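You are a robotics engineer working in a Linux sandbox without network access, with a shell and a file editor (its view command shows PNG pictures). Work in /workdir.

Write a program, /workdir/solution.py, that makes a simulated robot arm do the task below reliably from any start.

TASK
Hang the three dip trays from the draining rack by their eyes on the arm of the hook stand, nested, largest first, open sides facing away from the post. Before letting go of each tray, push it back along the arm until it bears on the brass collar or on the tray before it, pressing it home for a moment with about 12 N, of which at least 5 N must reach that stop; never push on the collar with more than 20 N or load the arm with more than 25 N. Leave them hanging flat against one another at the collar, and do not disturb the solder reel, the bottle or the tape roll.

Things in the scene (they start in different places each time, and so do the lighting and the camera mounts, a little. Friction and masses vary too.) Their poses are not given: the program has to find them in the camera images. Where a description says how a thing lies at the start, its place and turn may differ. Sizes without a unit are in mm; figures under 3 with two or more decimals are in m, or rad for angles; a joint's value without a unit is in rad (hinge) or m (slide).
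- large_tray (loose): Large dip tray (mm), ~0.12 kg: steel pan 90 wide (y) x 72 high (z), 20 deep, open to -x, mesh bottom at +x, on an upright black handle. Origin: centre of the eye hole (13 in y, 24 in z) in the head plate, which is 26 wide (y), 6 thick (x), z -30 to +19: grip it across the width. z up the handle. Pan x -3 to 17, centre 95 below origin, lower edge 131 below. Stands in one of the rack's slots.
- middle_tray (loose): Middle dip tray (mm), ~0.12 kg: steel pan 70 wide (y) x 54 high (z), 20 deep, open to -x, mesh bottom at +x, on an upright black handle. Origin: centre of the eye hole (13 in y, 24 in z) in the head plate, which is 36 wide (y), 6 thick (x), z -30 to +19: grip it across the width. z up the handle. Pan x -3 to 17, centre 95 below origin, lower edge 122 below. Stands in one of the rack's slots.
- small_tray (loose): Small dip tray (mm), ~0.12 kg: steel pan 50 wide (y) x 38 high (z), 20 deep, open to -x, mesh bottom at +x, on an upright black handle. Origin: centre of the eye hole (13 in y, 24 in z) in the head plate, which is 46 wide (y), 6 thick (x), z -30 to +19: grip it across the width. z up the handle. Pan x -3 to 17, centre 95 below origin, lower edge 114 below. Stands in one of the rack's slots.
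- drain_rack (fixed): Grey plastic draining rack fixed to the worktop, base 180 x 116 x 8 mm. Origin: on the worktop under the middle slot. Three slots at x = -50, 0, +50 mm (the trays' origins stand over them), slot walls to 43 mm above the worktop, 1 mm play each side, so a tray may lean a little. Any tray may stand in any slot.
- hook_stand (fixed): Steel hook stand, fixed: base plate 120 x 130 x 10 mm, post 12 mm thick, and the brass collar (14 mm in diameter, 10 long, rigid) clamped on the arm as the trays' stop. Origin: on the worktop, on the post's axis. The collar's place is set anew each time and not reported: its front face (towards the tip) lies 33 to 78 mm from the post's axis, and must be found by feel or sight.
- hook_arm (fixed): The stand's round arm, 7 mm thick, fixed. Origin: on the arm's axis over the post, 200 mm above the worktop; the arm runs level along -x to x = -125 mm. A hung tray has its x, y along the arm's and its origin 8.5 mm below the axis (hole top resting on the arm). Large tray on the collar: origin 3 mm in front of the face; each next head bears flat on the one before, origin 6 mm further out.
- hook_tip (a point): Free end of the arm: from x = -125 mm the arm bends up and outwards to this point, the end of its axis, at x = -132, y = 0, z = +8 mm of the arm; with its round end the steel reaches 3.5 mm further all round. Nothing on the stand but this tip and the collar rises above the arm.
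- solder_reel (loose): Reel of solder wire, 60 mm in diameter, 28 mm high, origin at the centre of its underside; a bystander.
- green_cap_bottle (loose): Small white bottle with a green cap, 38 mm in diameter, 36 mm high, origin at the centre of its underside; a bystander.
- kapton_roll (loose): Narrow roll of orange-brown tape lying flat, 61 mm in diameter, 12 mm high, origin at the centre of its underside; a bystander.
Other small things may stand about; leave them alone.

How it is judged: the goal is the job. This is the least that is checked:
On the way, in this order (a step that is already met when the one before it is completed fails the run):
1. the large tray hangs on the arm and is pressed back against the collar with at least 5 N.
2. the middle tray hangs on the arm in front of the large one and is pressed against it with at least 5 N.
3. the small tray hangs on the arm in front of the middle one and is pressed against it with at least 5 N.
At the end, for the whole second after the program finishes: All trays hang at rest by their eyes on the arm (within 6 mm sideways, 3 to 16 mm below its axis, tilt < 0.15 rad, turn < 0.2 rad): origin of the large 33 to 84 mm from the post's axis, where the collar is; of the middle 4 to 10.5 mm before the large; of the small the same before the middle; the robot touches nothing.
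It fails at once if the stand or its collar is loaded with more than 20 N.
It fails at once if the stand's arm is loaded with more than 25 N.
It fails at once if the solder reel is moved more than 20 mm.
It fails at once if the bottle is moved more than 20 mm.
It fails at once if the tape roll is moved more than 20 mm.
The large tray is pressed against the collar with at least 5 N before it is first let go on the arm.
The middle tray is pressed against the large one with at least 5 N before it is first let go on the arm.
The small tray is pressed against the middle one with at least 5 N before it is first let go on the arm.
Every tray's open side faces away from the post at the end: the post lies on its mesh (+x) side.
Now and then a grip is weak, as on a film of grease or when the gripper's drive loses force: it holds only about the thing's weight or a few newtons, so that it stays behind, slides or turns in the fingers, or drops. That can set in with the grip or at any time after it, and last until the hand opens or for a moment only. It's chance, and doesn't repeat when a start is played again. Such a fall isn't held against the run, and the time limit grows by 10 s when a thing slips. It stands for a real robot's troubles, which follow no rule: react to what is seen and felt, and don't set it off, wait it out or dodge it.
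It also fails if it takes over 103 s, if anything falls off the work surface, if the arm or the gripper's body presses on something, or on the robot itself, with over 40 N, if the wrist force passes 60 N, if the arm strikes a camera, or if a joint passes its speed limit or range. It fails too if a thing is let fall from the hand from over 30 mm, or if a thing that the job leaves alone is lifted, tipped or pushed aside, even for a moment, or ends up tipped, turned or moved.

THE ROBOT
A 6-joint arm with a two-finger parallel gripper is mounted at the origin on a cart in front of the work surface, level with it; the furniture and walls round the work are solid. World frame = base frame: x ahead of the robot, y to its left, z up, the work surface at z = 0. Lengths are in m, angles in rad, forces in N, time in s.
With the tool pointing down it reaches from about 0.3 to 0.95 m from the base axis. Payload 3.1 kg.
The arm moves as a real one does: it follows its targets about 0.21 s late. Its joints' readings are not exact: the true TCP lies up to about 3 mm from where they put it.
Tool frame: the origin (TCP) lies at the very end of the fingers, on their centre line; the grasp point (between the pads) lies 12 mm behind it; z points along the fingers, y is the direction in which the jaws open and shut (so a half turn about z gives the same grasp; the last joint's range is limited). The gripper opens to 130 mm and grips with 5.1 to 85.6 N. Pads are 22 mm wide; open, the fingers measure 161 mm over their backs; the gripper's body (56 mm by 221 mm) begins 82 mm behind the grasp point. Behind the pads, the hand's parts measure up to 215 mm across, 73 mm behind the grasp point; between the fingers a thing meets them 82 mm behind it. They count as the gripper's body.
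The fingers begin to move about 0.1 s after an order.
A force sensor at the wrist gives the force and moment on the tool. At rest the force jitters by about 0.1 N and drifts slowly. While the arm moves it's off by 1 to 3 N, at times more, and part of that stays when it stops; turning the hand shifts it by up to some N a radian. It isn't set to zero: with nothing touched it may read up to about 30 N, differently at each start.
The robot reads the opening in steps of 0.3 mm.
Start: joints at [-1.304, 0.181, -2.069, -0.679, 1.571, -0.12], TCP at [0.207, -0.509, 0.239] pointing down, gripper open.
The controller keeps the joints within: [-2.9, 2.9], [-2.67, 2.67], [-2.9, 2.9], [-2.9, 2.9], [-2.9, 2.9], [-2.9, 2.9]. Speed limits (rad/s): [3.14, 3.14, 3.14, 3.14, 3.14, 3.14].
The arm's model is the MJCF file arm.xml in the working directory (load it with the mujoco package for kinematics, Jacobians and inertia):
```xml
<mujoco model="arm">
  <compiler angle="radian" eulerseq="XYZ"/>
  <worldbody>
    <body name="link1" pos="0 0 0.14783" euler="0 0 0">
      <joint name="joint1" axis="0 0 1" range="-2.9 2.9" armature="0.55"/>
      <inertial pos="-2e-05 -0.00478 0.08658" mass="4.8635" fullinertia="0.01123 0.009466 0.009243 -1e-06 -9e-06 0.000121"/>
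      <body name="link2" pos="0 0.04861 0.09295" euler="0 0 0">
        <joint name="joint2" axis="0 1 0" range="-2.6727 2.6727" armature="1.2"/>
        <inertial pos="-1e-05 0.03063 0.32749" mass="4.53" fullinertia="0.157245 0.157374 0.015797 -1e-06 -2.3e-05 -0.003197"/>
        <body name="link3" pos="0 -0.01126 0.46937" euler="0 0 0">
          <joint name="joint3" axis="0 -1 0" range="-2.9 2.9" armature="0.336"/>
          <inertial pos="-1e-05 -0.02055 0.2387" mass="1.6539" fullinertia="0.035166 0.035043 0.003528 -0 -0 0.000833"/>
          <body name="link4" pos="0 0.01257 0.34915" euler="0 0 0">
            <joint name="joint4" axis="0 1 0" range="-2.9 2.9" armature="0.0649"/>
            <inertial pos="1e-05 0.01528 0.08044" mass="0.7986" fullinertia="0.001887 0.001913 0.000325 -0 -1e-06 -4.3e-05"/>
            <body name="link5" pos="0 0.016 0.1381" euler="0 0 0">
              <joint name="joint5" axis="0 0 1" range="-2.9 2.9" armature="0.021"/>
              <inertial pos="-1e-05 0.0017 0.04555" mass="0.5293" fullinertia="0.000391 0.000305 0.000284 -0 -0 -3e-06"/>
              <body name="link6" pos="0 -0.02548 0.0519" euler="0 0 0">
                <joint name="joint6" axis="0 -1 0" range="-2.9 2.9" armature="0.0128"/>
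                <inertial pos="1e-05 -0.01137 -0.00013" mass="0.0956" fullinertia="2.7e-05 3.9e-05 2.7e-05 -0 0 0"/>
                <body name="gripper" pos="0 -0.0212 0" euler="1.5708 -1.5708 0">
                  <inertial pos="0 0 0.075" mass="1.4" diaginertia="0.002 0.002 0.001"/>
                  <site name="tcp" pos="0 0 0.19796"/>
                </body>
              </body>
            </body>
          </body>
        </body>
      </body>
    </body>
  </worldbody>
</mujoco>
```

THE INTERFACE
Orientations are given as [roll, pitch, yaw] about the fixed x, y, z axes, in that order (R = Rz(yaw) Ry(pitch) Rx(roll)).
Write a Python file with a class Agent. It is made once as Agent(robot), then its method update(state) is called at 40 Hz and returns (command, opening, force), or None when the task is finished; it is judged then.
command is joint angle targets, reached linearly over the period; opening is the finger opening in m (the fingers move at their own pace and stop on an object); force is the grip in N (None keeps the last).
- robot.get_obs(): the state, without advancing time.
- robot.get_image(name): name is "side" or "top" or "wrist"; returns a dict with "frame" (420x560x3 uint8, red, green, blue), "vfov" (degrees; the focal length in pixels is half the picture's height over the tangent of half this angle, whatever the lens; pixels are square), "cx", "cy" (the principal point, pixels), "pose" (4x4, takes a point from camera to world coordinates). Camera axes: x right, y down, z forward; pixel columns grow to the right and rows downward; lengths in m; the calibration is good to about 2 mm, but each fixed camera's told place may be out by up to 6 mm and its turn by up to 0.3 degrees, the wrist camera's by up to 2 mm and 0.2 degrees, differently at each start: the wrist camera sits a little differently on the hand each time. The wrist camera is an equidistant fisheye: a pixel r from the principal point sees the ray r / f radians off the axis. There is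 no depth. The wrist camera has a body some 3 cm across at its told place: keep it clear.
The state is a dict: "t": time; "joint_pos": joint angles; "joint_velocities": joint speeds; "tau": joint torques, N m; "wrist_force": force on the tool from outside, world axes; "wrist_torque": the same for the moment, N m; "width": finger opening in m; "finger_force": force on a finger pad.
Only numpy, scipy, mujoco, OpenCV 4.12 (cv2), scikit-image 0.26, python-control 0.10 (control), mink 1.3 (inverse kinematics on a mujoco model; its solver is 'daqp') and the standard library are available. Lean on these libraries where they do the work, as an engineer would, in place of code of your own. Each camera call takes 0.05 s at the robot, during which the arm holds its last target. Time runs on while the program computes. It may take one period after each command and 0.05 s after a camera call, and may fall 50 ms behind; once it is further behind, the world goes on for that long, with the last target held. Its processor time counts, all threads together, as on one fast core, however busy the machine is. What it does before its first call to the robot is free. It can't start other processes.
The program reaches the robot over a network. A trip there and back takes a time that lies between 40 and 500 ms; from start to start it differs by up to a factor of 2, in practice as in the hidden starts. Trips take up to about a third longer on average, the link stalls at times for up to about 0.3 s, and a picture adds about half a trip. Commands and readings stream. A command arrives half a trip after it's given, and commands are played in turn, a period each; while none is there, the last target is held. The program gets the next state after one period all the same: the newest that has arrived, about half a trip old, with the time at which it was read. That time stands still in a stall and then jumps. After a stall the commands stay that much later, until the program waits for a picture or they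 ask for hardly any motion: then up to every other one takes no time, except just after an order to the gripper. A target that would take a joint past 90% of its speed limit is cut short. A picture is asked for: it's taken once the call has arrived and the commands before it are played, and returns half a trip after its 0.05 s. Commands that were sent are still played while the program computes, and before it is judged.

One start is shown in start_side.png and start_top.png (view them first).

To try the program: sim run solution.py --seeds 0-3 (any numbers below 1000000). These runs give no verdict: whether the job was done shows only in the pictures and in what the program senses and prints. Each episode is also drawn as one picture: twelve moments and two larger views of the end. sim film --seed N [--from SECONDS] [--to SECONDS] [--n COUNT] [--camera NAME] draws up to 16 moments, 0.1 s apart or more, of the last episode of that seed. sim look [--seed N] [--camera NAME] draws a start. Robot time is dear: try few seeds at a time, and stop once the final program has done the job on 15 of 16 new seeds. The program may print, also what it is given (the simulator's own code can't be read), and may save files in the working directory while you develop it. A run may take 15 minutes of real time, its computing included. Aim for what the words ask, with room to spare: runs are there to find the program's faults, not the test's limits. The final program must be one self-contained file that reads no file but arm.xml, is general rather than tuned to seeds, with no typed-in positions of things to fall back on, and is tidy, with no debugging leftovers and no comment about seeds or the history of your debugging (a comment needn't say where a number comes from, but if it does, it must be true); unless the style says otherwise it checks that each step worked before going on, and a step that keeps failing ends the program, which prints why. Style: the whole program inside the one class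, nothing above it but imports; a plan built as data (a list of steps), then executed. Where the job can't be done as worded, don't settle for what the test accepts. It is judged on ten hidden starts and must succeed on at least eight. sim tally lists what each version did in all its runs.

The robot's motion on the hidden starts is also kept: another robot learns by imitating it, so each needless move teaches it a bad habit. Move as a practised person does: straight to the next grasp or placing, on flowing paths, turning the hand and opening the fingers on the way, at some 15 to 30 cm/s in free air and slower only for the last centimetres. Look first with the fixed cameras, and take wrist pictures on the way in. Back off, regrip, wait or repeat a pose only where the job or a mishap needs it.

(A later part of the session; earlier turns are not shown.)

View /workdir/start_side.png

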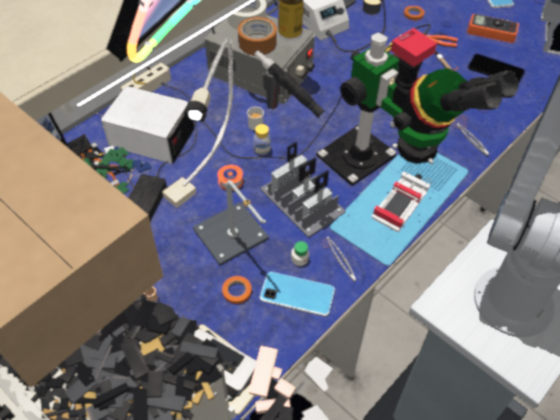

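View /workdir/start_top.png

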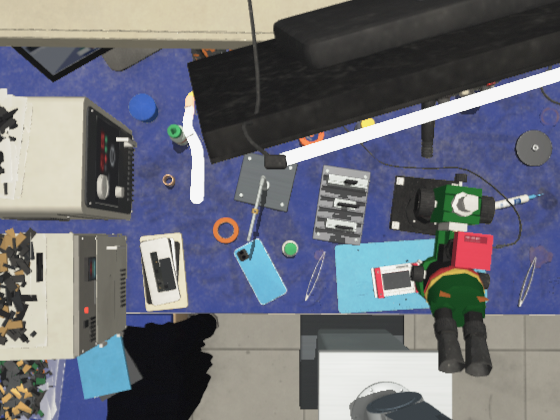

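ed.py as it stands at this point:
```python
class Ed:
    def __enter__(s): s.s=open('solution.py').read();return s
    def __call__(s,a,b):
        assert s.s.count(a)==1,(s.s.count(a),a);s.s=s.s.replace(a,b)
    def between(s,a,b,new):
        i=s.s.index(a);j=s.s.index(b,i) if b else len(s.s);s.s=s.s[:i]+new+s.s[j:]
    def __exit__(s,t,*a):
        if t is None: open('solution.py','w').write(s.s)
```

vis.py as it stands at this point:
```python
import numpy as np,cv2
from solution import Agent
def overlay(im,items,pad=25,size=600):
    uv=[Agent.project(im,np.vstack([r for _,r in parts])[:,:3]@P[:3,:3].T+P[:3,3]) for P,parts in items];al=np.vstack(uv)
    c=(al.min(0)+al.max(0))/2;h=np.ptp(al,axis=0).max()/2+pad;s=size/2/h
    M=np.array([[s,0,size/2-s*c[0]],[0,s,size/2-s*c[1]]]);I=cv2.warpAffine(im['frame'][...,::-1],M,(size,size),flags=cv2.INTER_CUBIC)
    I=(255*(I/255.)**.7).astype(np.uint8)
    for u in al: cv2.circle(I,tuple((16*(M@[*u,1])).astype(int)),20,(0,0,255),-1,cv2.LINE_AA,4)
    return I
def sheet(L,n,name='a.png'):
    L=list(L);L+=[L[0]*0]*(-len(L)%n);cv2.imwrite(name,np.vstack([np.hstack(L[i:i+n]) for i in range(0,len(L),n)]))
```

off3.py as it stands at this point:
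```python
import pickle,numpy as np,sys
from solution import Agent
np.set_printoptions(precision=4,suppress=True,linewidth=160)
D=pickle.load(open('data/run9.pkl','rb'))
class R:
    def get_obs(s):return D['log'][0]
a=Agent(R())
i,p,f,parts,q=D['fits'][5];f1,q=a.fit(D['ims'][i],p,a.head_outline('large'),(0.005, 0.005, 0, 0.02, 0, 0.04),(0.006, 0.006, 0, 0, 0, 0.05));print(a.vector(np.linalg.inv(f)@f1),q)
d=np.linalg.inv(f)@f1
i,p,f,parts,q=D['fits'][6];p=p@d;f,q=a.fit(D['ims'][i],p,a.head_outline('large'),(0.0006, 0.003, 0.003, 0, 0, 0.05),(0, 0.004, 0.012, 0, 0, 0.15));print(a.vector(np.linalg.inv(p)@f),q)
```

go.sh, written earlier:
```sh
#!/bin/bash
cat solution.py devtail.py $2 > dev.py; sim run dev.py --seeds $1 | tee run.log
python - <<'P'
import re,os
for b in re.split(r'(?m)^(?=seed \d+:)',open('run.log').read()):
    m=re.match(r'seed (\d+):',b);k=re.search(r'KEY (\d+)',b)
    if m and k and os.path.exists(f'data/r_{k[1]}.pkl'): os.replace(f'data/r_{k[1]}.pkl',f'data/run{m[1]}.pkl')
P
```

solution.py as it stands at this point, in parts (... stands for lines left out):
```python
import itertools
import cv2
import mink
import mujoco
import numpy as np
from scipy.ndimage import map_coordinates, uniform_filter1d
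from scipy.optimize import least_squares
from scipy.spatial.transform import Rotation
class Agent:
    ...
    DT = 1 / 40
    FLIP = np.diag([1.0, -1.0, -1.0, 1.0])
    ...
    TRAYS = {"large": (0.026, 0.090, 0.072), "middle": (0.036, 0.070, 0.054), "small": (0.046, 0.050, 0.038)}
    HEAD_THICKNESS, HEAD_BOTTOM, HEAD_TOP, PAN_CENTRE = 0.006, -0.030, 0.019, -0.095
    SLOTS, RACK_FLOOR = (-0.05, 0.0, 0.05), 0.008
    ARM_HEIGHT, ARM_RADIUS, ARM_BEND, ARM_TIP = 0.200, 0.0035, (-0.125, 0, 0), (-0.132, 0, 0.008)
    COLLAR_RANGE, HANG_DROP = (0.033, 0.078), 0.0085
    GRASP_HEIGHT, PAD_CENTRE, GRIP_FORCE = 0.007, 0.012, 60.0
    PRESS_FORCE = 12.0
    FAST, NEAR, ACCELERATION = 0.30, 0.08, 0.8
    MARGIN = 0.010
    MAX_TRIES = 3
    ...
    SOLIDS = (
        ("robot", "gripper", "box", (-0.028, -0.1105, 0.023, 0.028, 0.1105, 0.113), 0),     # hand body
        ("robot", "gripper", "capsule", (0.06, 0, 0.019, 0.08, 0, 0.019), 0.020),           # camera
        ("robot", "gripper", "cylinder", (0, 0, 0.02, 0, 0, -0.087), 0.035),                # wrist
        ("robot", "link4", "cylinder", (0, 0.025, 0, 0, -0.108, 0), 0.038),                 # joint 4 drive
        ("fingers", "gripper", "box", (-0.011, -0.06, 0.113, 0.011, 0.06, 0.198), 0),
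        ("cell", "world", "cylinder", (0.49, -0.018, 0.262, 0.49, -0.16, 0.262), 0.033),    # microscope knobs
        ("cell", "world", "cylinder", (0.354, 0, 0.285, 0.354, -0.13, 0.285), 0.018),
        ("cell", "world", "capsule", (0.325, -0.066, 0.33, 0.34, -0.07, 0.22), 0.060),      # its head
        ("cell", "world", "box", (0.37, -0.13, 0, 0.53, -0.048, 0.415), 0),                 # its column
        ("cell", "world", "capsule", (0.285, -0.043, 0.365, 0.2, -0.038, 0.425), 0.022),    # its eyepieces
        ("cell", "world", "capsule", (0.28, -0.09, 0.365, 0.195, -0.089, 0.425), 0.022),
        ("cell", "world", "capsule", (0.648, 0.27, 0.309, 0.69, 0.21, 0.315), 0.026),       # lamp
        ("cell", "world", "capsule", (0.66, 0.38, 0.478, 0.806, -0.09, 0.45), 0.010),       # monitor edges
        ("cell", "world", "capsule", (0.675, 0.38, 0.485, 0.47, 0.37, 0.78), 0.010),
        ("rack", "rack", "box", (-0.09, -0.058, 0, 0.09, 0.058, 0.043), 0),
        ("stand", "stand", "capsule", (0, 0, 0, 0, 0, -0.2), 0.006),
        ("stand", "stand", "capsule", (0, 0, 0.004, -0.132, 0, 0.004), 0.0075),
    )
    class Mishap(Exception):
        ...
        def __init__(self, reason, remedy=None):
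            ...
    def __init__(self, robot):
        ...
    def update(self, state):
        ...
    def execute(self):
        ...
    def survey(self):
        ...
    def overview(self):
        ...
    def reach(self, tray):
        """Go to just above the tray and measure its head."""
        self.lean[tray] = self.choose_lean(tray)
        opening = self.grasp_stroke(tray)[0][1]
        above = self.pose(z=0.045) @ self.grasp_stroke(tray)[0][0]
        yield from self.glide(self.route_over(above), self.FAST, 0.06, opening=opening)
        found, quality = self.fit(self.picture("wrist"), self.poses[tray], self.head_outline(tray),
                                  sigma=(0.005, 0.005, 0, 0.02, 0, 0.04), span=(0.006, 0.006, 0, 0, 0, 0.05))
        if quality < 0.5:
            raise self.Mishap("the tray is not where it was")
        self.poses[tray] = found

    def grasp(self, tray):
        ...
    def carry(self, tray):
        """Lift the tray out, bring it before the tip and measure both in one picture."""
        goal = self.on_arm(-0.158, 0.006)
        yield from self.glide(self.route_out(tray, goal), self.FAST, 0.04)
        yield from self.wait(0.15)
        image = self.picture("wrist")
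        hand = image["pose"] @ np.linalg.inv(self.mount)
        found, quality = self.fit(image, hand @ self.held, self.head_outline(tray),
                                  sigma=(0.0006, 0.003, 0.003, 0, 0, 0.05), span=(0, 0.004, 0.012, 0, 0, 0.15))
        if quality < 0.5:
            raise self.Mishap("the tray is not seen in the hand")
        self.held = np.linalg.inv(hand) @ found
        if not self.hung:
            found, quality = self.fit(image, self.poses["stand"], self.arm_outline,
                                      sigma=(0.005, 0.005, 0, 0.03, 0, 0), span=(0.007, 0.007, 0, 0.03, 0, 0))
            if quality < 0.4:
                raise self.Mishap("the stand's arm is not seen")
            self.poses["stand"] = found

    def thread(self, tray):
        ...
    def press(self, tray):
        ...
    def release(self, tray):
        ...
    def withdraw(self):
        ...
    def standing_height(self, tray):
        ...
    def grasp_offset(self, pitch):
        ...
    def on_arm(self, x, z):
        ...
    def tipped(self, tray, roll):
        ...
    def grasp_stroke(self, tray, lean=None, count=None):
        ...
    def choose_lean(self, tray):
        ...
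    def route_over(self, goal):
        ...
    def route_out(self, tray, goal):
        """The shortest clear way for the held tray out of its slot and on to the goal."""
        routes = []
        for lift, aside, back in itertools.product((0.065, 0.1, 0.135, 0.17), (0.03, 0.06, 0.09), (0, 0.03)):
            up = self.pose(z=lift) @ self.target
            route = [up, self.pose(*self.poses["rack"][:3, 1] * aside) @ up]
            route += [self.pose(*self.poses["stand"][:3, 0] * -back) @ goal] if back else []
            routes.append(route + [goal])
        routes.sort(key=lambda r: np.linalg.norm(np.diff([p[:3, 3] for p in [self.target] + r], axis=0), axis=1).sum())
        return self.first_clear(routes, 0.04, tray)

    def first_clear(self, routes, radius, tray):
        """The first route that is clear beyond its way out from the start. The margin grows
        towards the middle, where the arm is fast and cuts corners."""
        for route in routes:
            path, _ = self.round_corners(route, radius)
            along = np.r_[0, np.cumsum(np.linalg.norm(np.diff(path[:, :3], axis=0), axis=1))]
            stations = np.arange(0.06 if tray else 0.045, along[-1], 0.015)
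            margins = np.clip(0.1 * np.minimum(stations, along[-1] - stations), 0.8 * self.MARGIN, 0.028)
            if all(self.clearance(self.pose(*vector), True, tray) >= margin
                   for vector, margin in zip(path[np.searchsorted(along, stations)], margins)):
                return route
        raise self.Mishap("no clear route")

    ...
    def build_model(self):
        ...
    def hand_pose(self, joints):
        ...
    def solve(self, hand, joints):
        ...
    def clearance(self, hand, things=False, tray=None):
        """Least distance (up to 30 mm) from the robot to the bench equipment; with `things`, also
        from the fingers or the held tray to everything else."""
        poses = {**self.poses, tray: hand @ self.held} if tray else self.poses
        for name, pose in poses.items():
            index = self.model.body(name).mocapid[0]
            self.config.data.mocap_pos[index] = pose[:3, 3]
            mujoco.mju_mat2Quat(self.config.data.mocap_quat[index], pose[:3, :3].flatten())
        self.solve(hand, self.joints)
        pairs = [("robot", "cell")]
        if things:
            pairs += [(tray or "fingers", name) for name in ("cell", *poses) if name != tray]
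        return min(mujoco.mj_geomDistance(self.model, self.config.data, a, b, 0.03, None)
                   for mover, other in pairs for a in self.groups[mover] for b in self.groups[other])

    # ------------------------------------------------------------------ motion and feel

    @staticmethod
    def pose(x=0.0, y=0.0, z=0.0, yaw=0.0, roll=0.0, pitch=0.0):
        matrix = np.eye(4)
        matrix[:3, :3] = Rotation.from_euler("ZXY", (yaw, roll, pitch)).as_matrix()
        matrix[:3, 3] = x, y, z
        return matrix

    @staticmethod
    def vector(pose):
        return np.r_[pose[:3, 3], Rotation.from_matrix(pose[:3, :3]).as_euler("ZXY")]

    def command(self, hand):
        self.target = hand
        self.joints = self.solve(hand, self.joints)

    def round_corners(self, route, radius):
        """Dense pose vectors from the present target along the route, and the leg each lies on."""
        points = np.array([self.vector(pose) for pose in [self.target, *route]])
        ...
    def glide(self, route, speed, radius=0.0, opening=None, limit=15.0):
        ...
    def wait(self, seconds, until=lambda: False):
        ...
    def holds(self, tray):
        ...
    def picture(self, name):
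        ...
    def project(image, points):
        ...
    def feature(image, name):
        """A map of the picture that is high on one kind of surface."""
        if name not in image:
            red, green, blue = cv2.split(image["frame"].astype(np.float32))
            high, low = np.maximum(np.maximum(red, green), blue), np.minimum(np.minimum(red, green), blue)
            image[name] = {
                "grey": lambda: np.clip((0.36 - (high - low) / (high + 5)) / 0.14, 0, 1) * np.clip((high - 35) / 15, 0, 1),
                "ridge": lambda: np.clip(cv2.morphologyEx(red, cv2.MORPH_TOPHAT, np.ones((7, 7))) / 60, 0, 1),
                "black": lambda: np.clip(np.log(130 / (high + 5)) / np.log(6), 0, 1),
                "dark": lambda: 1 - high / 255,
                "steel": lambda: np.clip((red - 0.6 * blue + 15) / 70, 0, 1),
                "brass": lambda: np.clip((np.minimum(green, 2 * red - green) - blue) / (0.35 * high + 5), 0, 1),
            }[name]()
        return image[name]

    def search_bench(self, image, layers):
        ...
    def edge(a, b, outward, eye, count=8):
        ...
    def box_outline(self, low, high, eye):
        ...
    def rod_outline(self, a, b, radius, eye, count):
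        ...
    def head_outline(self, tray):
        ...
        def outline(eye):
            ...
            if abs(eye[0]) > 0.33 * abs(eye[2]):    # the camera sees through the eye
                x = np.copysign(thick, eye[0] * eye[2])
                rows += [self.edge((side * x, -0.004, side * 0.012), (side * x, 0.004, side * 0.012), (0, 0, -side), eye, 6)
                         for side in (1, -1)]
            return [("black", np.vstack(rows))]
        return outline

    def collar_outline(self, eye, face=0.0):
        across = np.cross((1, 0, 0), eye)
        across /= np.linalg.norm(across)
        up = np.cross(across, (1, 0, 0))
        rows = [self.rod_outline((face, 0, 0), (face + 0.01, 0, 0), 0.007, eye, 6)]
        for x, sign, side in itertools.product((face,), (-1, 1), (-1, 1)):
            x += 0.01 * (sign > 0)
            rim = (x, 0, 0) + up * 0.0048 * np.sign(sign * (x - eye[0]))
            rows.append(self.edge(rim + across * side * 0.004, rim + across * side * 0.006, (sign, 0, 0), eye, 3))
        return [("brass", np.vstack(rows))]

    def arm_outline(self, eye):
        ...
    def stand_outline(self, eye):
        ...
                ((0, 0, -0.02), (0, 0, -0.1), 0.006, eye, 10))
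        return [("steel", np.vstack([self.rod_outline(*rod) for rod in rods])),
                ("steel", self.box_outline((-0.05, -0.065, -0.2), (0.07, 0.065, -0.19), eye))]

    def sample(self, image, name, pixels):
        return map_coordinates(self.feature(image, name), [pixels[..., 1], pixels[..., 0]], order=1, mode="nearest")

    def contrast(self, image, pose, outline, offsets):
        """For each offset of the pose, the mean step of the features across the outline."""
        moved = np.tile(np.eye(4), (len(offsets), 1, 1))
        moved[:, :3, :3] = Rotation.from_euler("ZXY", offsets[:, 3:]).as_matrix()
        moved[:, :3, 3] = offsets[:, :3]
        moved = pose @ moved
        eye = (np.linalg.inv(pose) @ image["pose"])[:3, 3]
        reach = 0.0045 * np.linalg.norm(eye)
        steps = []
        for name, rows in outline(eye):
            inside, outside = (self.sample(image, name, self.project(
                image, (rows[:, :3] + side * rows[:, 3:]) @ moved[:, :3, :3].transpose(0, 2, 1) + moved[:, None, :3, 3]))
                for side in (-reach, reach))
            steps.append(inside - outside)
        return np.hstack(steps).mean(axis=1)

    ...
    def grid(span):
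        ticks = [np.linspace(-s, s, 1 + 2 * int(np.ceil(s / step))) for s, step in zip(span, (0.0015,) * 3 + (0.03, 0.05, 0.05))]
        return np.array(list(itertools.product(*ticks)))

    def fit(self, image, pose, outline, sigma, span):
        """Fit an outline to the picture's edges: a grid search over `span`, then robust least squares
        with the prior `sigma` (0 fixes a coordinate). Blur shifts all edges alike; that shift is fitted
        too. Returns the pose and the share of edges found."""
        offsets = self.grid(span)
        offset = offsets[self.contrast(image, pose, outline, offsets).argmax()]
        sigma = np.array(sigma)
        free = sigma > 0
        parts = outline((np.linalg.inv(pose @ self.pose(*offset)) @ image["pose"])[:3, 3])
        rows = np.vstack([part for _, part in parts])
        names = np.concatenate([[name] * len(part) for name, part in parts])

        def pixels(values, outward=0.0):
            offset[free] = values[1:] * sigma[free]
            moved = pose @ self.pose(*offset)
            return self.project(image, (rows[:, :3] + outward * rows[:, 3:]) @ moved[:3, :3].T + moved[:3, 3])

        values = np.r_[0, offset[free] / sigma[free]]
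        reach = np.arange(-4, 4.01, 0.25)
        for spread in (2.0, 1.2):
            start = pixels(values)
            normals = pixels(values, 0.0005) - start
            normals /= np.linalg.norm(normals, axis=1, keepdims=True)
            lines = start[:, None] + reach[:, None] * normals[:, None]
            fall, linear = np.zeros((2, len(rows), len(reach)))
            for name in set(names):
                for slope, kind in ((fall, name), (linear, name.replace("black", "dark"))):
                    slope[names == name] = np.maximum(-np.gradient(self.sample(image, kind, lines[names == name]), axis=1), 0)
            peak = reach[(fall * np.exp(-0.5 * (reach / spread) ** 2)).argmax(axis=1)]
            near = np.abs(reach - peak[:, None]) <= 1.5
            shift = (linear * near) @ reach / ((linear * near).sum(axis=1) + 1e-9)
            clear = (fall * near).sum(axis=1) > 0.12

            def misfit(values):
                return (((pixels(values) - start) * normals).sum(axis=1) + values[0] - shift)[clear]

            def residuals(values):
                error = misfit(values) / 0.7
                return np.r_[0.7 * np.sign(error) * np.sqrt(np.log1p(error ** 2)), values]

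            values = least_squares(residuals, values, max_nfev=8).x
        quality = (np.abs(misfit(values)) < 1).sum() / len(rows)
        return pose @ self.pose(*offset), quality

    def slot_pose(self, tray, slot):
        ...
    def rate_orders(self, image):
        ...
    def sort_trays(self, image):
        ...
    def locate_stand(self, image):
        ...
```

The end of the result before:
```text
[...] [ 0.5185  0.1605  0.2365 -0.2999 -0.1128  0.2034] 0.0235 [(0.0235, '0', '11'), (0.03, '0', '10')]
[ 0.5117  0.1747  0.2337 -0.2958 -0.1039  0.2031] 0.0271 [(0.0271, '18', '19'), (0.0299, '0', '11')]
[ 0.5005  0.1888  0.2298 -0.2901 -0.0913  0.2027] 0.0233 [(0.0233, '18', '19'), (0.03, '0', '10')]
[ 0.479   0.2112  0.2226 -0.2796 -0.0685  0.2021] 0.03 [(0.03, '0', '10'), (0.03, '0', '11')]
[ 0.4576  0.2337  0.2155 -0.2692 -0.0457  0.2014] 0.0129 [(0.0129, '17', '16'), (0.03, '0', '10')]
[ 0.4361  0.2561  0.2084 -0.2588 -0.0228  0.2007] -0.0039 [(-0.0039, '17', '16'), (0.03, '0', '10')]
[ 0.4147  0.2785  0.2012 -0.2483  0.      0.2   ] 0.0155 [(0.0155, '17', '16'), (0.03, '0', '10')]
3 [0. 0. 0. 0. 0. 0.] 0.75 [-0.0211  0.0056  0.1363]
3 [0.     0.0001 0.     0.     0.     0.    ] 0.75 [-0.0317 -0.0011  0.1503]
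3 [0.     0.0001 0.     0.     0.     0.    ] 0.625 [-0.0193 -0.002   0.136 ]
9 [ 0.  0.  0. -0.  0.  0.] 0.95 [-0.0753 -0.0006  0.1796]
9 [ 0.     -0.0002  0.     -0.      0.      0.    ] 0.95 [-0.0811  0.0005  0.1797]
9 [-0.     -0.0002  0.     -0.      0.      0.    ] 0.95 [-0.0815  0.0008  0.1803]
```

```bash
cd /workdir; python - <<'E'
from ed import Ed
with Ed() as rep:
    rep.between('        routes = []\n        for lift','        routes.sort','''        stand, routes = self.poses["stand"], []
        side = np.sign((np.linalg.inv(stand) @ self.target)[1, 3])
        for lift, aside, beside in itertools.product((0.065, 0.1, 0.135, 0.17), (0.03, 0.06, 0.09), (0, 0.04, 0.08)):
            up = self.pose(z=lift) @ self.target
            route = [up, self.pose(*self.poses["rack"][:3, 1] * aside) @ up]
            route += [self.pose(*stand[:3, :3] @ (-0.005, side * beside, 0)) @ goal] if beside else []
            routes.append(route + [goal])
''')
    rep('''        for route in routes:
            path, _''','''        for caution, route in itertools.product((1, 0.5), routes):
            path, _''')
    rep('margins = np.clip(','margins = caution * np.clip(')
    rep('''a, b, 0.03, None)
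''','''a, b, 0.03, None) or 0.03
''')
    rep('''        return min(mujoco.mj_geomDistance''','''        # An overlap is negative; exactly zero is a query that failed on solids far apart.
        return min(mujoco.mj_geomDistance''')
    rep('np.clip(np.log(130 / (high + 5)) / np.log(6), 0, 1)','np.clip(np.log(130 / (high + 5)) / np.log(6), 0, 1.3)')
    rep('''            steps.append(inside - outside)
''','''            steps.append(self.evidence(name, inside - outside))
''')
    rep('''    def contrast(''','''    @staticmethod
    def evidence(name, step):
        """A step down outwards speaks for an edge; a black head may also stand before something blacker."""
        return np.maximum(step, -0.6 * step * (name == "black"))

    def contrast(''')
    rep('''np.maximum(-np.gradient(self.sample(image, kind, lines[names == name]), axis=1), 0)''','''self.evidence(name, -np.gradient(self.sample(image, kind, lines[names == name]), axis=1))''')
    rep('''            clear = (fall * near).sum(axis=1) > 0.12''','''            clear = (fall * near).sum(axis=1) > 0.1''')
    rep('''        offset = offsets[self.contrast(image, pose, outline, offsets).argmax()]
''','''        stray = np.square(offsets / (np.array(span) + 1e-9)).sum(axis=1)
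        offset = offsets[(self.contrast(image, pose, outline, offsets) * (1 - 0.05 * np.sqrt(stray))).argmax()]
''')
    rep('''    def collar_outline(''','''    def tray_outline(self, tray):
        _, width, height = self.TRAYS[tray]
        low, high = (-0.003, -width / 2, self.PAN_CENTRE - height / 2), (0.017, width / 2, self.PAN_CENTRE + height / 2)
        return lambda eye: [*self.head_outline(tray)(eye), ("steel", self.box_outline(low, high, eye))]

    def collar_outline(''')
E
cat > off3.py <<'E'
import pickle,numpy as np,sys
from vis import *
np.set_printoptions(precision=4,suppress=True,linewidth=160)
out=[]
for sd in sys.argv[1:]:
    D=pickle.load(open(f'data/run{sd}.pkl','rb'))
    class R:
        def get_obs(s):return D['log'][0]
    a=Agent(R())
    for i,p,f,parts,q in D['fits']:
        im=D['ims'][i]
        if im['cur']=='carry' and parts[0][0]=='black':
            tr=min(a.TRAYS,key=lambda t:abs(a.TRAYS[t][0]/2-parts[0][1][:,1].max()))
            for o in(a.head_outline(tr),a.tray_outline(tr)):
                f,q=a.fit(im,p,o,(0.0006, 0.003, 0.003, 0, 0, 0.05),(0, 0.004, 0.012, 0, 0, 0.15));print(sd,tr,a.vector(np.linalg.inv(p)@f),round(q,2))
            out.append(overlay(im,[(f,o((np.linalg.inv(f)@im['pose'])[:3,3]))],10,600))
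sheet(out,3)
E
python off3.py 3 9
```

View /workdir/a.png

```text
3 large [-0.0001 -0.0005 -0.0033  0.      0.      0.1135] 0.82
3 large [ 0.     -0.0002  0.0005  0.      0.     -0.0082] 0.68
3 middle [-0.0002 -0.0005 -0.0019 -0.      0.      0.0898] 0.8
3 middle [ 0.0002 -0.0003  0.001  -0.      0.     -0.0031] 0.78
3 small [-0.0002 -0.0005 -0.0027  0.      0.      0.1222] 0.93
3 small [-0.0001 -0.0003  0.0009  0.      0.      0.0002] 0.9
9 large [-0.     -0.0013 -0.      0.      0.     -0.0036] 1.0
9 large [ 0.0002 -0.0013  0.0007  0.      0.     -0.0031] 0.93
9 middle [ 0.0001 -0.0013  0.0001  0.      0.     -0.0049] 0.95
9 middle [ 0.0002 -0.0014  0.0004  0.      0.     -0.0015] 0.93
9 small [-0.     -0.0014  0.0006 -0.      0.      0.0003] 1.0
9 small [-0.0001 -0.0014  0.0003 -0.      0.     -0.0009] 0.94
```

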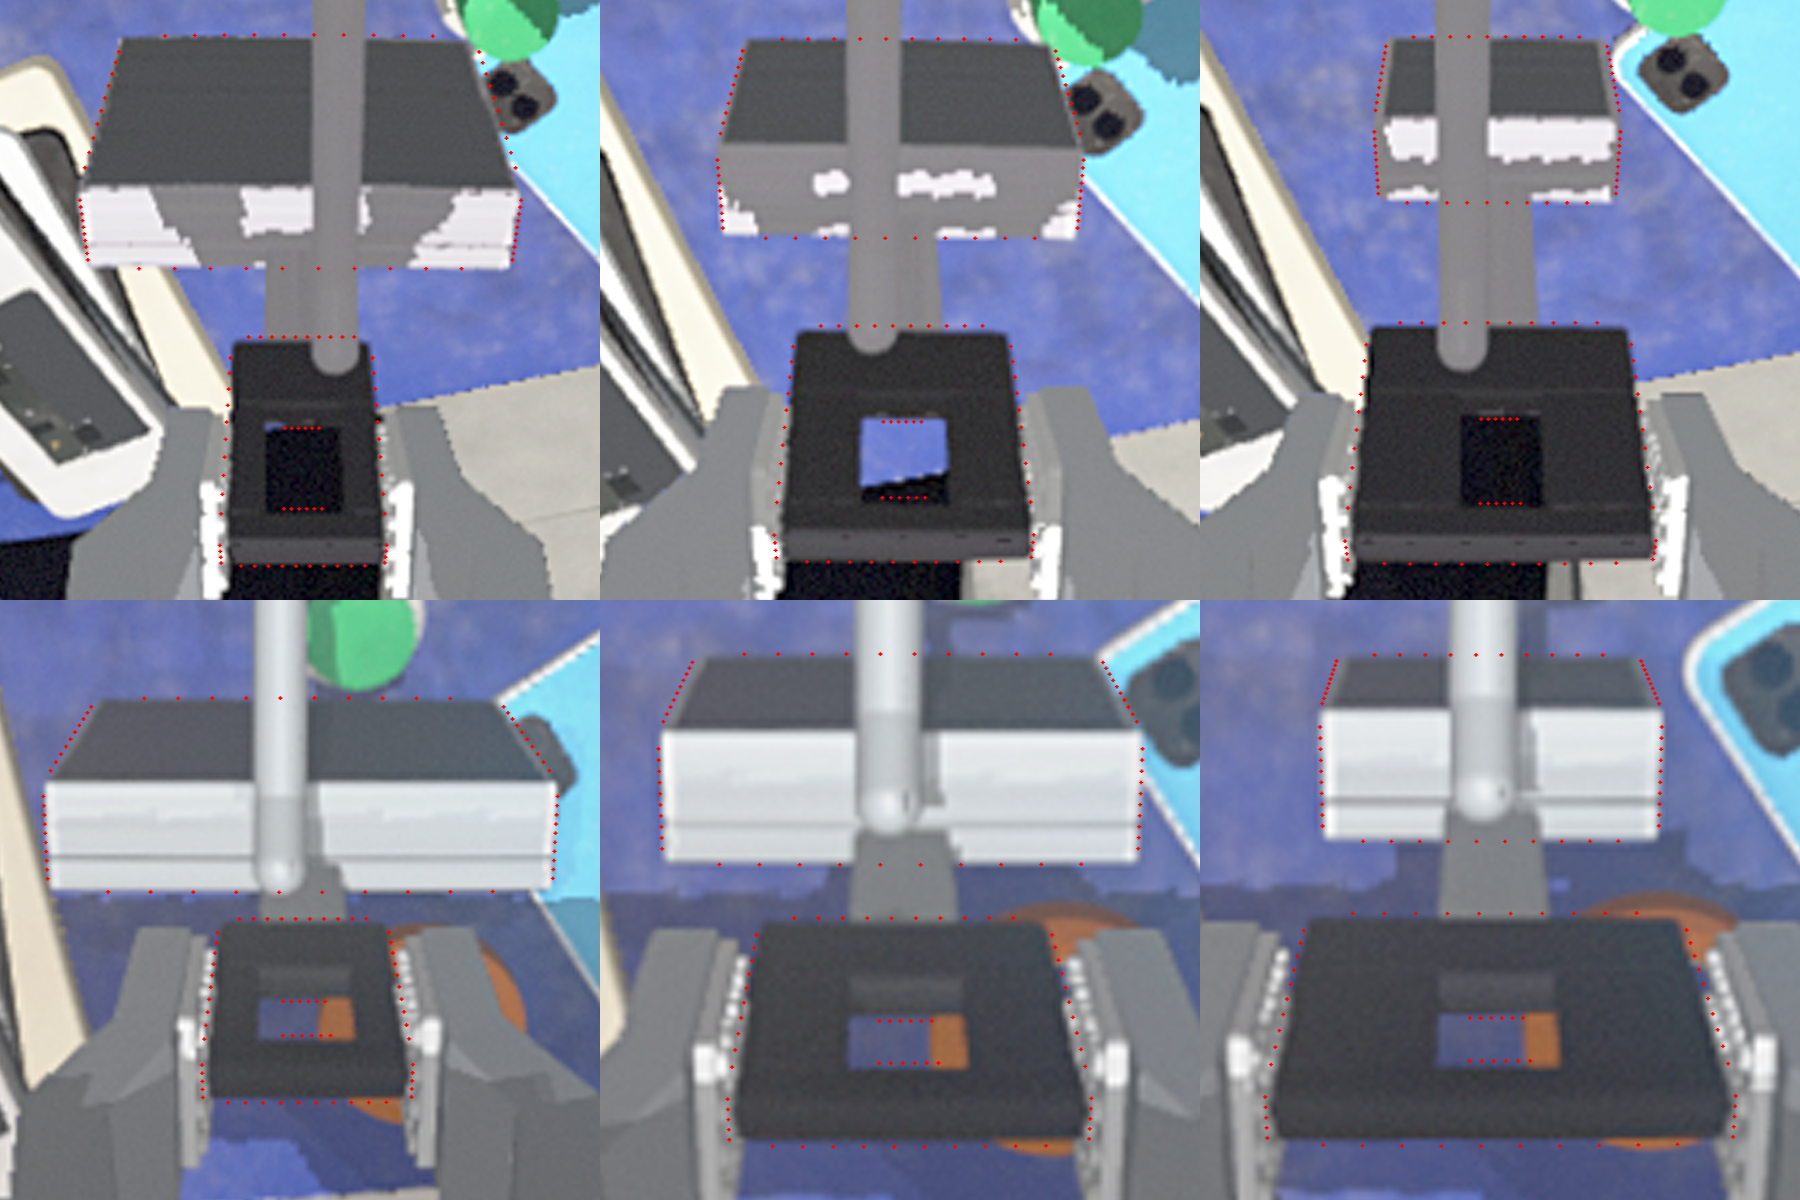

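```bash
cd /workdir; python - <<'E'
from ed import Ed
with Ed() as rep:
    rep('hand @ self.held, self.head_outline(tray)','hand @ self.held, self.tray_outline(tray)')
    rep('span=(0, 0.004, 0.012, 0, 0, 0.15)','span=(0, 0.003, 0.012, 0, 0, 0.15)')
    rep('(0.03, 0.05, 0.05))]','(0.03, 0.05, 0.025))]')
    rep('+ values[0] - shift)','+ values[0] * (names == "black") - shift)')
    rep('Blur shifts all edges alike; that shift is fitted\n        too.','The heads\' rounded edges all show a little inside\n        their outline; that shift is fitted too.')
    rep('span=(0.006, 0.006, 0, 0, 0, 0.05)','span=(0.006, 0.006, 0, 0, 0, 0.025)')
E
./go.sh 0-2 | grep -v -e cpu -e 'release' -e thread; ./go.sh 4-8 | grep -v -e cpu -e 'release' -e thread
```

```text
seed 0: ran (40.86 s, 0.41 s of it while the program computed)
  peaks (forces smoothed over 0.04 s; joint_speed as a share of its limit): {'wrist_N': 15.68, 'joint_speed': 0.32}
  printed:
    0.0 survey 
    KEY 4268049931
    0.9 overview 
         fit q=1.00 d(mm) [2.8 5.5 0. ] [0. 0. 0.] 12ms
         fit q=1.00 d(mm) [2.6 5.5 0. ] [0. 0. 0.] 8ms
         fit q=0.98 d(mm) [ 2.5 -3.6  0. ] [0. 0. 0.] 8ms
         fit q=0.78 d(mm) [14.4 -7.4 -4.4] [-0.009  0.     0.   ] 48ms
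         fit q=1.00 d(mm) [-5.6 -0.1  0. ] [-0.  0.  0.] 8ms
    4.4 reach large 
         fit q=1.00 d(mm) [0.8 0.4 0. ] [-0.005 -0.     0.002] 11ms
    5.9 grasp large [0.2  0.12]
    7.9 carry large 
         fit q=0.72 d(mm) [ 0.2 -0.7  1.8] [ 0.     0.    -0.004] 32ms
         fit q=1.00 d(mm) [ 0.4 -2.9  0. ] [-0.  0.  0.] 12ms
    11.9 press large -0.0641
    16.4 reach middle 
         fit q=1.00 d(mm) [0.7 0.1 0. ] [-0.002  0.    -0.003] 12ms
    17.8 grasp middle [-0.1   0.15]
    19.8 carry middle 
         fit q=0.84 d(mm) [ 0.1 -0.8  1.4] [-0.     0.    -0.001] 31ms
    23.6 press middle -0.07
    26.8 reach small 
         fit q=1.00 d(mm) [0.9 0.9 0. ] [-0.005  0.    -0.   ] 12ms
    28.3 grasp small [0.1  0.18]
    30.7 carry small 
         fit q=0.80 d(mm) [ 0.2 -0.8  1.6] [ 0.     0.    -0.003] 32ms
    35.1 press small -0.0762
    38.2 withdraw 
    All three trays are hung.
seed 1: ran (38.52 s, 0.38 s of it while the program computed)
  peaks (forces smoothed over 0.04 s; joint_speed as a share of its limit): {'wrist_N': 13.83, 'joint_speed': 0.3}
  printed:
    0.0 survey 
    KEY 2975600252
    0.7 overview 
         fit q=1.00 d(mm) [2.1 2.2 0. ] [-0.  0.  0.] 12ms
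         fit q=1.00 d(mm) [2.3 4.5 0. ] [-0.  0.  0.] 9ms
         fit q=0.98 d(mm) [ 2.  -2.5  0. ] [-0.  0.  0.] 7ms
         fit q=0.76 d(mm) [ 7.3  1.3 -3.2] [-0.05  0.    0.  ] 51ms
         fit q=0.92 d(mm) [1.4 0.  0. ] [-0.  0.  0.] 9ms
    4.3 reach large 
         fit q=1.00 d(mm) [ 1.2 -0.6  0. ] [-0.007  0.     0.002] 15ms
    5.8 grasp large [0.3  0.03]
    7.5 carry large 
         fit q=0.92 d(mm) [-0.5  0.7  0.5] [-0.     0.    -0.003] 36ms
         fit q=0.83 d(mm) [-0. -3.  0.] [-0.  0.  0.] 16ms
    11.7 press large -0.0571
    15.0 reach middle 
         fit q=0.92 d(mm) [1.  0.4 0. ] [-0.005  0.     0.007] 12ms
    16.6 grasp middle [0.1 0. ]
    18.3 carry middle 
         fit q=0.95 d(mm) [-0.1  1.  -0.3] [-0.     0.    -0.006] 28ms
    22.5 press middle -0.0633
    25.4 reach small 
         fit q=1.00 d(mm) [ 1.2 -0.2  0. ] [-0.009  0.     0.007] 16ms
    27.0 grasp small [0.3 0. ]
    28.8 carry small 
         fit q=0.91 d(mm) [-0.2  0.7 -0.4] [ 0.     0.    -0.007] 32ms
    32.9 press small -0.0692
    36.0 withdraw 
    All three trays are hung.
seed 2: ran (41.73 s, 0.38 s of it while the program computed)
  peaks (forces smoothed over 0.04 s; joint_speed as a share of its limit): {'wrist_N': 14.93, 'joint_speed': 0.27}
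  printed:
    0.0 survey 
    KEY 1129224139
    0.9 overview 
         fit q=1.00 d(mm) [3. 3. 0.] [-0.  0.  0.] 8ms
         fit q=1.00 d(mm) [2.8 1.8 0. ] [-0.  0.  0.] 8ms
         fit q=1.00 d(mm) [3.  4.8 0. ] [-0.  0.  0.] 8ms
         fit q=0.80 d(mm) [ -1.7 -11.9  -4.3] [-0.016  0.     0.   ] 44ms
         fit q=1.00 d(mm) [19.2  0.   0. ] [0. 0. 0.] 8ms
    4.4 reach large 
         fit q=1.00 d(mm) [1.2 0.5 0. ] [-0.008  0.    -0.002] 15ms
    6.0 grasp large [0.2  0.15]
    8.0 carry large 
         fit q=0.91 d(mm) [-0.1 -0.8  0.7] [ 0.     0.    -0.001] 36ms
         fit q=0.97 d(mm) [-2.1 -2.9  0. ] [0.001 0.    0.   ] 16ms
    12.3 press large -0.0393
    15.7 reach middle 
         fit q=0.97 d(mm) [1.4 1.4 0. ] [-0.008  0.     0.   ] 16ms
    17.4 grasp middle [0.2  0.15]
    19.6 carry middle 
         fit q=0.86 d(mm) [-0.2 -0.4  0.1] [-0.     0.     0.002] 32ms
    24.2 press middle -0.0453
    27.4 reach small 
         fit q=0.98 d(mm) [0.9 0.2 0. ] [-0.014  0.    -0.008] 16ms
    29.3 grasp small [0.   0.18]
    31.6 carry small 
         fit q=0.80 d(mm) [-0.2 -0.3  0.9] [0.    0.    0.011] 32ms
    35.9 press small -0.0514
    39.1 withdraw 
    All three trays are hung.
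seed 0 drawn, picture: /workdir/pics/film_26_0.png
seed 1 drawn, picture: /workdir/pics/film_26_1.png
seed 2 drawn, picture: /workdir/pics/film_26_2.png
3 run
seed 4: ran (41.14 s, 0.37 s of it while the program computed)
  peaks (forces smoothed over 0.04 s; joint_speed as a share of its limit): {'wrist_N': 15.85, 'joint_speed': 0.26}
  printed:
    0.0 survey 
    KEY 3721637415
    0.8 overview 
         fit q=1.00 d(mm) [3.  0.1 0. ] [-0.  0.  0.] 14ms
         fit q=1.00 d(mm) [2.6 4.5 0. ] [-0.  0.  0.] 8ms
         fit q=1.00 d(mm) [2.9 1.1 0. ] [-0.  0.  0.] 10ms
         fit q=0.84 d(mm) [ 8.3 -4.6 -5.5] [-0.03  0.    0.  ] 62ms
         fit q=1.00 d(mm) [-9.9  0.2  0. ] [-0.  0.  0.] 12ms
    4.4 reach large 
         fit q=0.89 d(mm) [ 1.5 -0.7  0. ] [-0.002  0.    -0.005] 19ms
    6.1 grasp large [0.3 0. ]
    7.8 carry large 
         fit q=0.89 d(mm) [-0.8 -0.6 -2.2] [-0.     0.     0.013] 37ms
         fit q=0.72 d(mm) [-1.5 -2.8  0. ] [0.005 0.    0.   ] 16ms
    11.8 press large -0.0684
    16.2 reach middle 
         fit q=1.00 d(mm) [2.2 0.1 0. ] [0.    0.    0.006] 16ms
    17.9 grasp middle [0.2 0. ]
    19.6 carry middle 
         fit q=0.90 d(mm) [-0.8 -0.5 -1.8] [-0.  0. -0.] 36ms
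    23.7 press middle -0.0744
    27.5 reach small 
         fit q=0.98 d(mm) [ 2.2 -0.6  0. ] [-0.     0.     0.007] 19ms
    29.2 grasp small [0.4  0.03]
    31.0 carry small 
         fit q=0.62 d(mm) [ 0.   0.2 -0.2] [-0.     0.    -0.001] 36ms
    34.9 press small -0.0801
    38.6 withdraw 
    All three trays are hung.
seed 5: ran (40.83 s, 0.42 s of it while the program computed)
  peaks (forces smoothed over 0.04 s; joint_speed as a share of its limit): {'wrist_N': 16.29, 'joint_speed': 0.25}
  printed:
    0.0 survey 
    KEY 275052031
    1.2 overview 
         fit q=0.96 d(mm) [2.1 4.6 0. ] [-0.  0.  0.] 12ms
         fit q=0.98 d(mm) [ 2.1 -0.2  0. ] [-0.  0.  0.] 8ms
         fit q=0.96 d(mm) [2.  3.3 0. ] [-0.  0.  0.] 12ms
         fit q=0.79 d(mm) [ 5.5 -5.4 -5.6] [-0.053  0.     0.   ] 59ms
         fit q=1.00 d(mm) [17.   0.2  0. ] [0. 0. 0.] 13ms
    4.8 reach large 
         fit q=1.00 d(mm) [1.5 0.8 0. ] [-0.006  0.     0.001] 16ms
    6.5 grasp large [0.1  0.06]
    8.5 carry large 
         fit q=0.80 d(mm) [-0.  -0.8  1.2] [-0.     0.    -0.006] 40ms
         fit q=0.98 d(mm) [-1.9 -2.8  0. ] [0.001 0.    0.   ] 17ms
    12.8 press large -0.0415
    16.4 reach middle 
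         fit q=1.00 d(mm) [1.3 0.2 0. ] [-0.01  0.    0.  ] 16ms
    18.0 grasp middle [0.   0.12]
    20.1 carry middle 
         fit q=0.78 d(mm) [-0.1 -0.6  0.6] [0. 0. 0.] 40ms
    24.3 press middle -0.047
    27.0 reach small 
         fit q=0.73 d(mm) [-0.4  1.1  0. ] [-0.01 -0.   -0.05] 19ms
    28.6 grasp small [0.1 0. ]
    30.6 carry small 
         fit q=0.89 d(mm) [ 0.5 -1.1 -3. ] [-0.     0.     0.052] 36ms
    35.1 press small -0.0533
    38.0 withdraw 
    All three trays are hung.
seed 6: ran (38.34 s, 0.42 s of it while the program computed)
  peaks (forces smoothed over 0.04 s; joint_speed as a share of its limit): {'wrist_N': 15.48, 'joint_speed': 0.25}
  printed:
    0.0 survey 
    KEY 2092894287
    0.9 overview 
         fit q=1.00 d(mm) [ 3.4 -3.2  0. ] [-0.  0.  0.] 12ms
         fit q=1.00 d(mm) [3.4 5.4 0. ] [-0.  0.  0.] 12ms
         fit q=1.00 d(mm) [2.8 1.9 0. ] [-0.  0.  0.] 8ms
         fit q=0.78 d(mm) [ 0.  -2.2 -3.5] [-0.01  0.    0.  ] 56ms
         fit q=1.00 d(mm) [ 2. -0.  0.] [-0.  0.  0.] 12ms
    4.5 reach large 
         fit q=1.00 d(mm) [0.7 0.5 0. ] [0.003 0.    0.007] 19ms
    6.2 grasp large [0.1 0. ]
    7.9 carry large 
         fit q=0.97 d(mm) [ 0.5 -1.2  0.5] [ 0.     0.    -0.003] 40ms
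         fit q=1.00 d(mm) [-0.7 -3.1  0. ] [-0.001  0.     0.   ] 16ms
    11.9 press large -0.0565
    15.5 reach middle 
         fit q=1.00 d(mm) [0.4 1.1 0. ] [-0.002  0.     0.018] 14ms
    16.9 grasp middle [0. 0.]
    18.7 carry middle 
         fit q=0.93 d(mm) [ 0.3 -1.2  0.3] [ 0.     0.    -0.015] 36ms
    22.9 press middle -0.0628
    25.9 reach small 
         fit q=1.00 d(mm) [0.9 0.2 0. ] [0.002 0.    0.005] 16ms
    27.3 grasp small [0. 0.]
    29.0 carry small 
         fit q=0.92 d(mm) [ 0.1 -1.1 -0.1] [-0.     0.    -0.004] 39ms
    32.8 press small -0.0691
    35.7 withdraw 
    All three trays are hung.
seed 7: ran (7.11 s, 0.33 s of it while the program computed)
  peaks (forces smoothed over 0.04 s; joint_speed as a share of its limit): {'wrist_N': 1.54, 'joint_speed': 0.37}
  printed:
    0.0 survey 
    KEY 1428026635
    1.0 overview 
         fit q=0.36 d(mm) [ 3.5 -2.1  0. ] [0. 0. 0.] 16ms
         fit q=0.52 d(mm) [ 7.2 -1.8  0. ] [0. 0. 0.] 12ms
         fit q=0.25 d(mm) [-2.6  4.6  0. ] [0. 0. 0.] 8ms
    overview: the small tray is not seen in the rack
seed 8: ran (21.82 s, 0.39 s of it while the program computed)
  peaks (forces smoothed over 0.04 s; joint_speed as a share of its limit): {'wrist_N': 18.93, 'joint_speed': 0.26}
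  printed:
    0.0 survey 
    KEY 4226252509
    0.9 overview 
         fit q=1.00 d(mm) [2.7 4.2 0. ] [0. 0. 0.] 12ms
         fit q=1.00 d(mm) [2.7 0.5 0. ] [0. 0. 0.] 12ms
         fit q=1.00 d(mm) [2.3 4.6 0. ] [0. 0. 0.] 10ms
         fit q=0.72 d(mm) [ 9.2  4.1 -4.8] [-0.067  0.     0.   ] 53ms
         fit q=1.00 d(mm) [-14.3   0.    0. ] [-0.  0.  0.] 12ms
    4.5 reach large 
         fit q=0.98 d(mm) [1.2 0.1 0. ] [-0.008  0.    -0.002] 20ms
    6.2 grasp large [0.2 0. ]
    7.9 carry large 
         fit q=0.84 d(mm) [-0.2  0.  -0.1] [-0.     0.     0.004] 43ms
         fit q=0.89 d(mm) [-1.7 -2.   0. ] [0.004 0.    0.   ] 23ms
    11.7 press large -0.0728
    15.2 reach middle 
         fit q=1.00 d(mm) [1.2 0.6 0. ] [-0.01  0.    0.  ] 16ms
    16.7 grasp middle [0.1 0. ]
    18.4 carry middle 
         fit q=0.80 d(mm) [-0.   0.   0.1] [-0.     0.     0.004] 36ms
seed 4 drawn, picture: /workdir/pics/film_31_4.png
seed 5 drawn, picture: /workdir/pics/film_31_5.png
seed 6 drawn, picture: /workdir/pics/film_31_6.png
seed 7 drawn, picture: /workdir/pics/film_31_7.png
seed 8 drawn, picture: /workdir/pics/film_31_8.png
5 run
```

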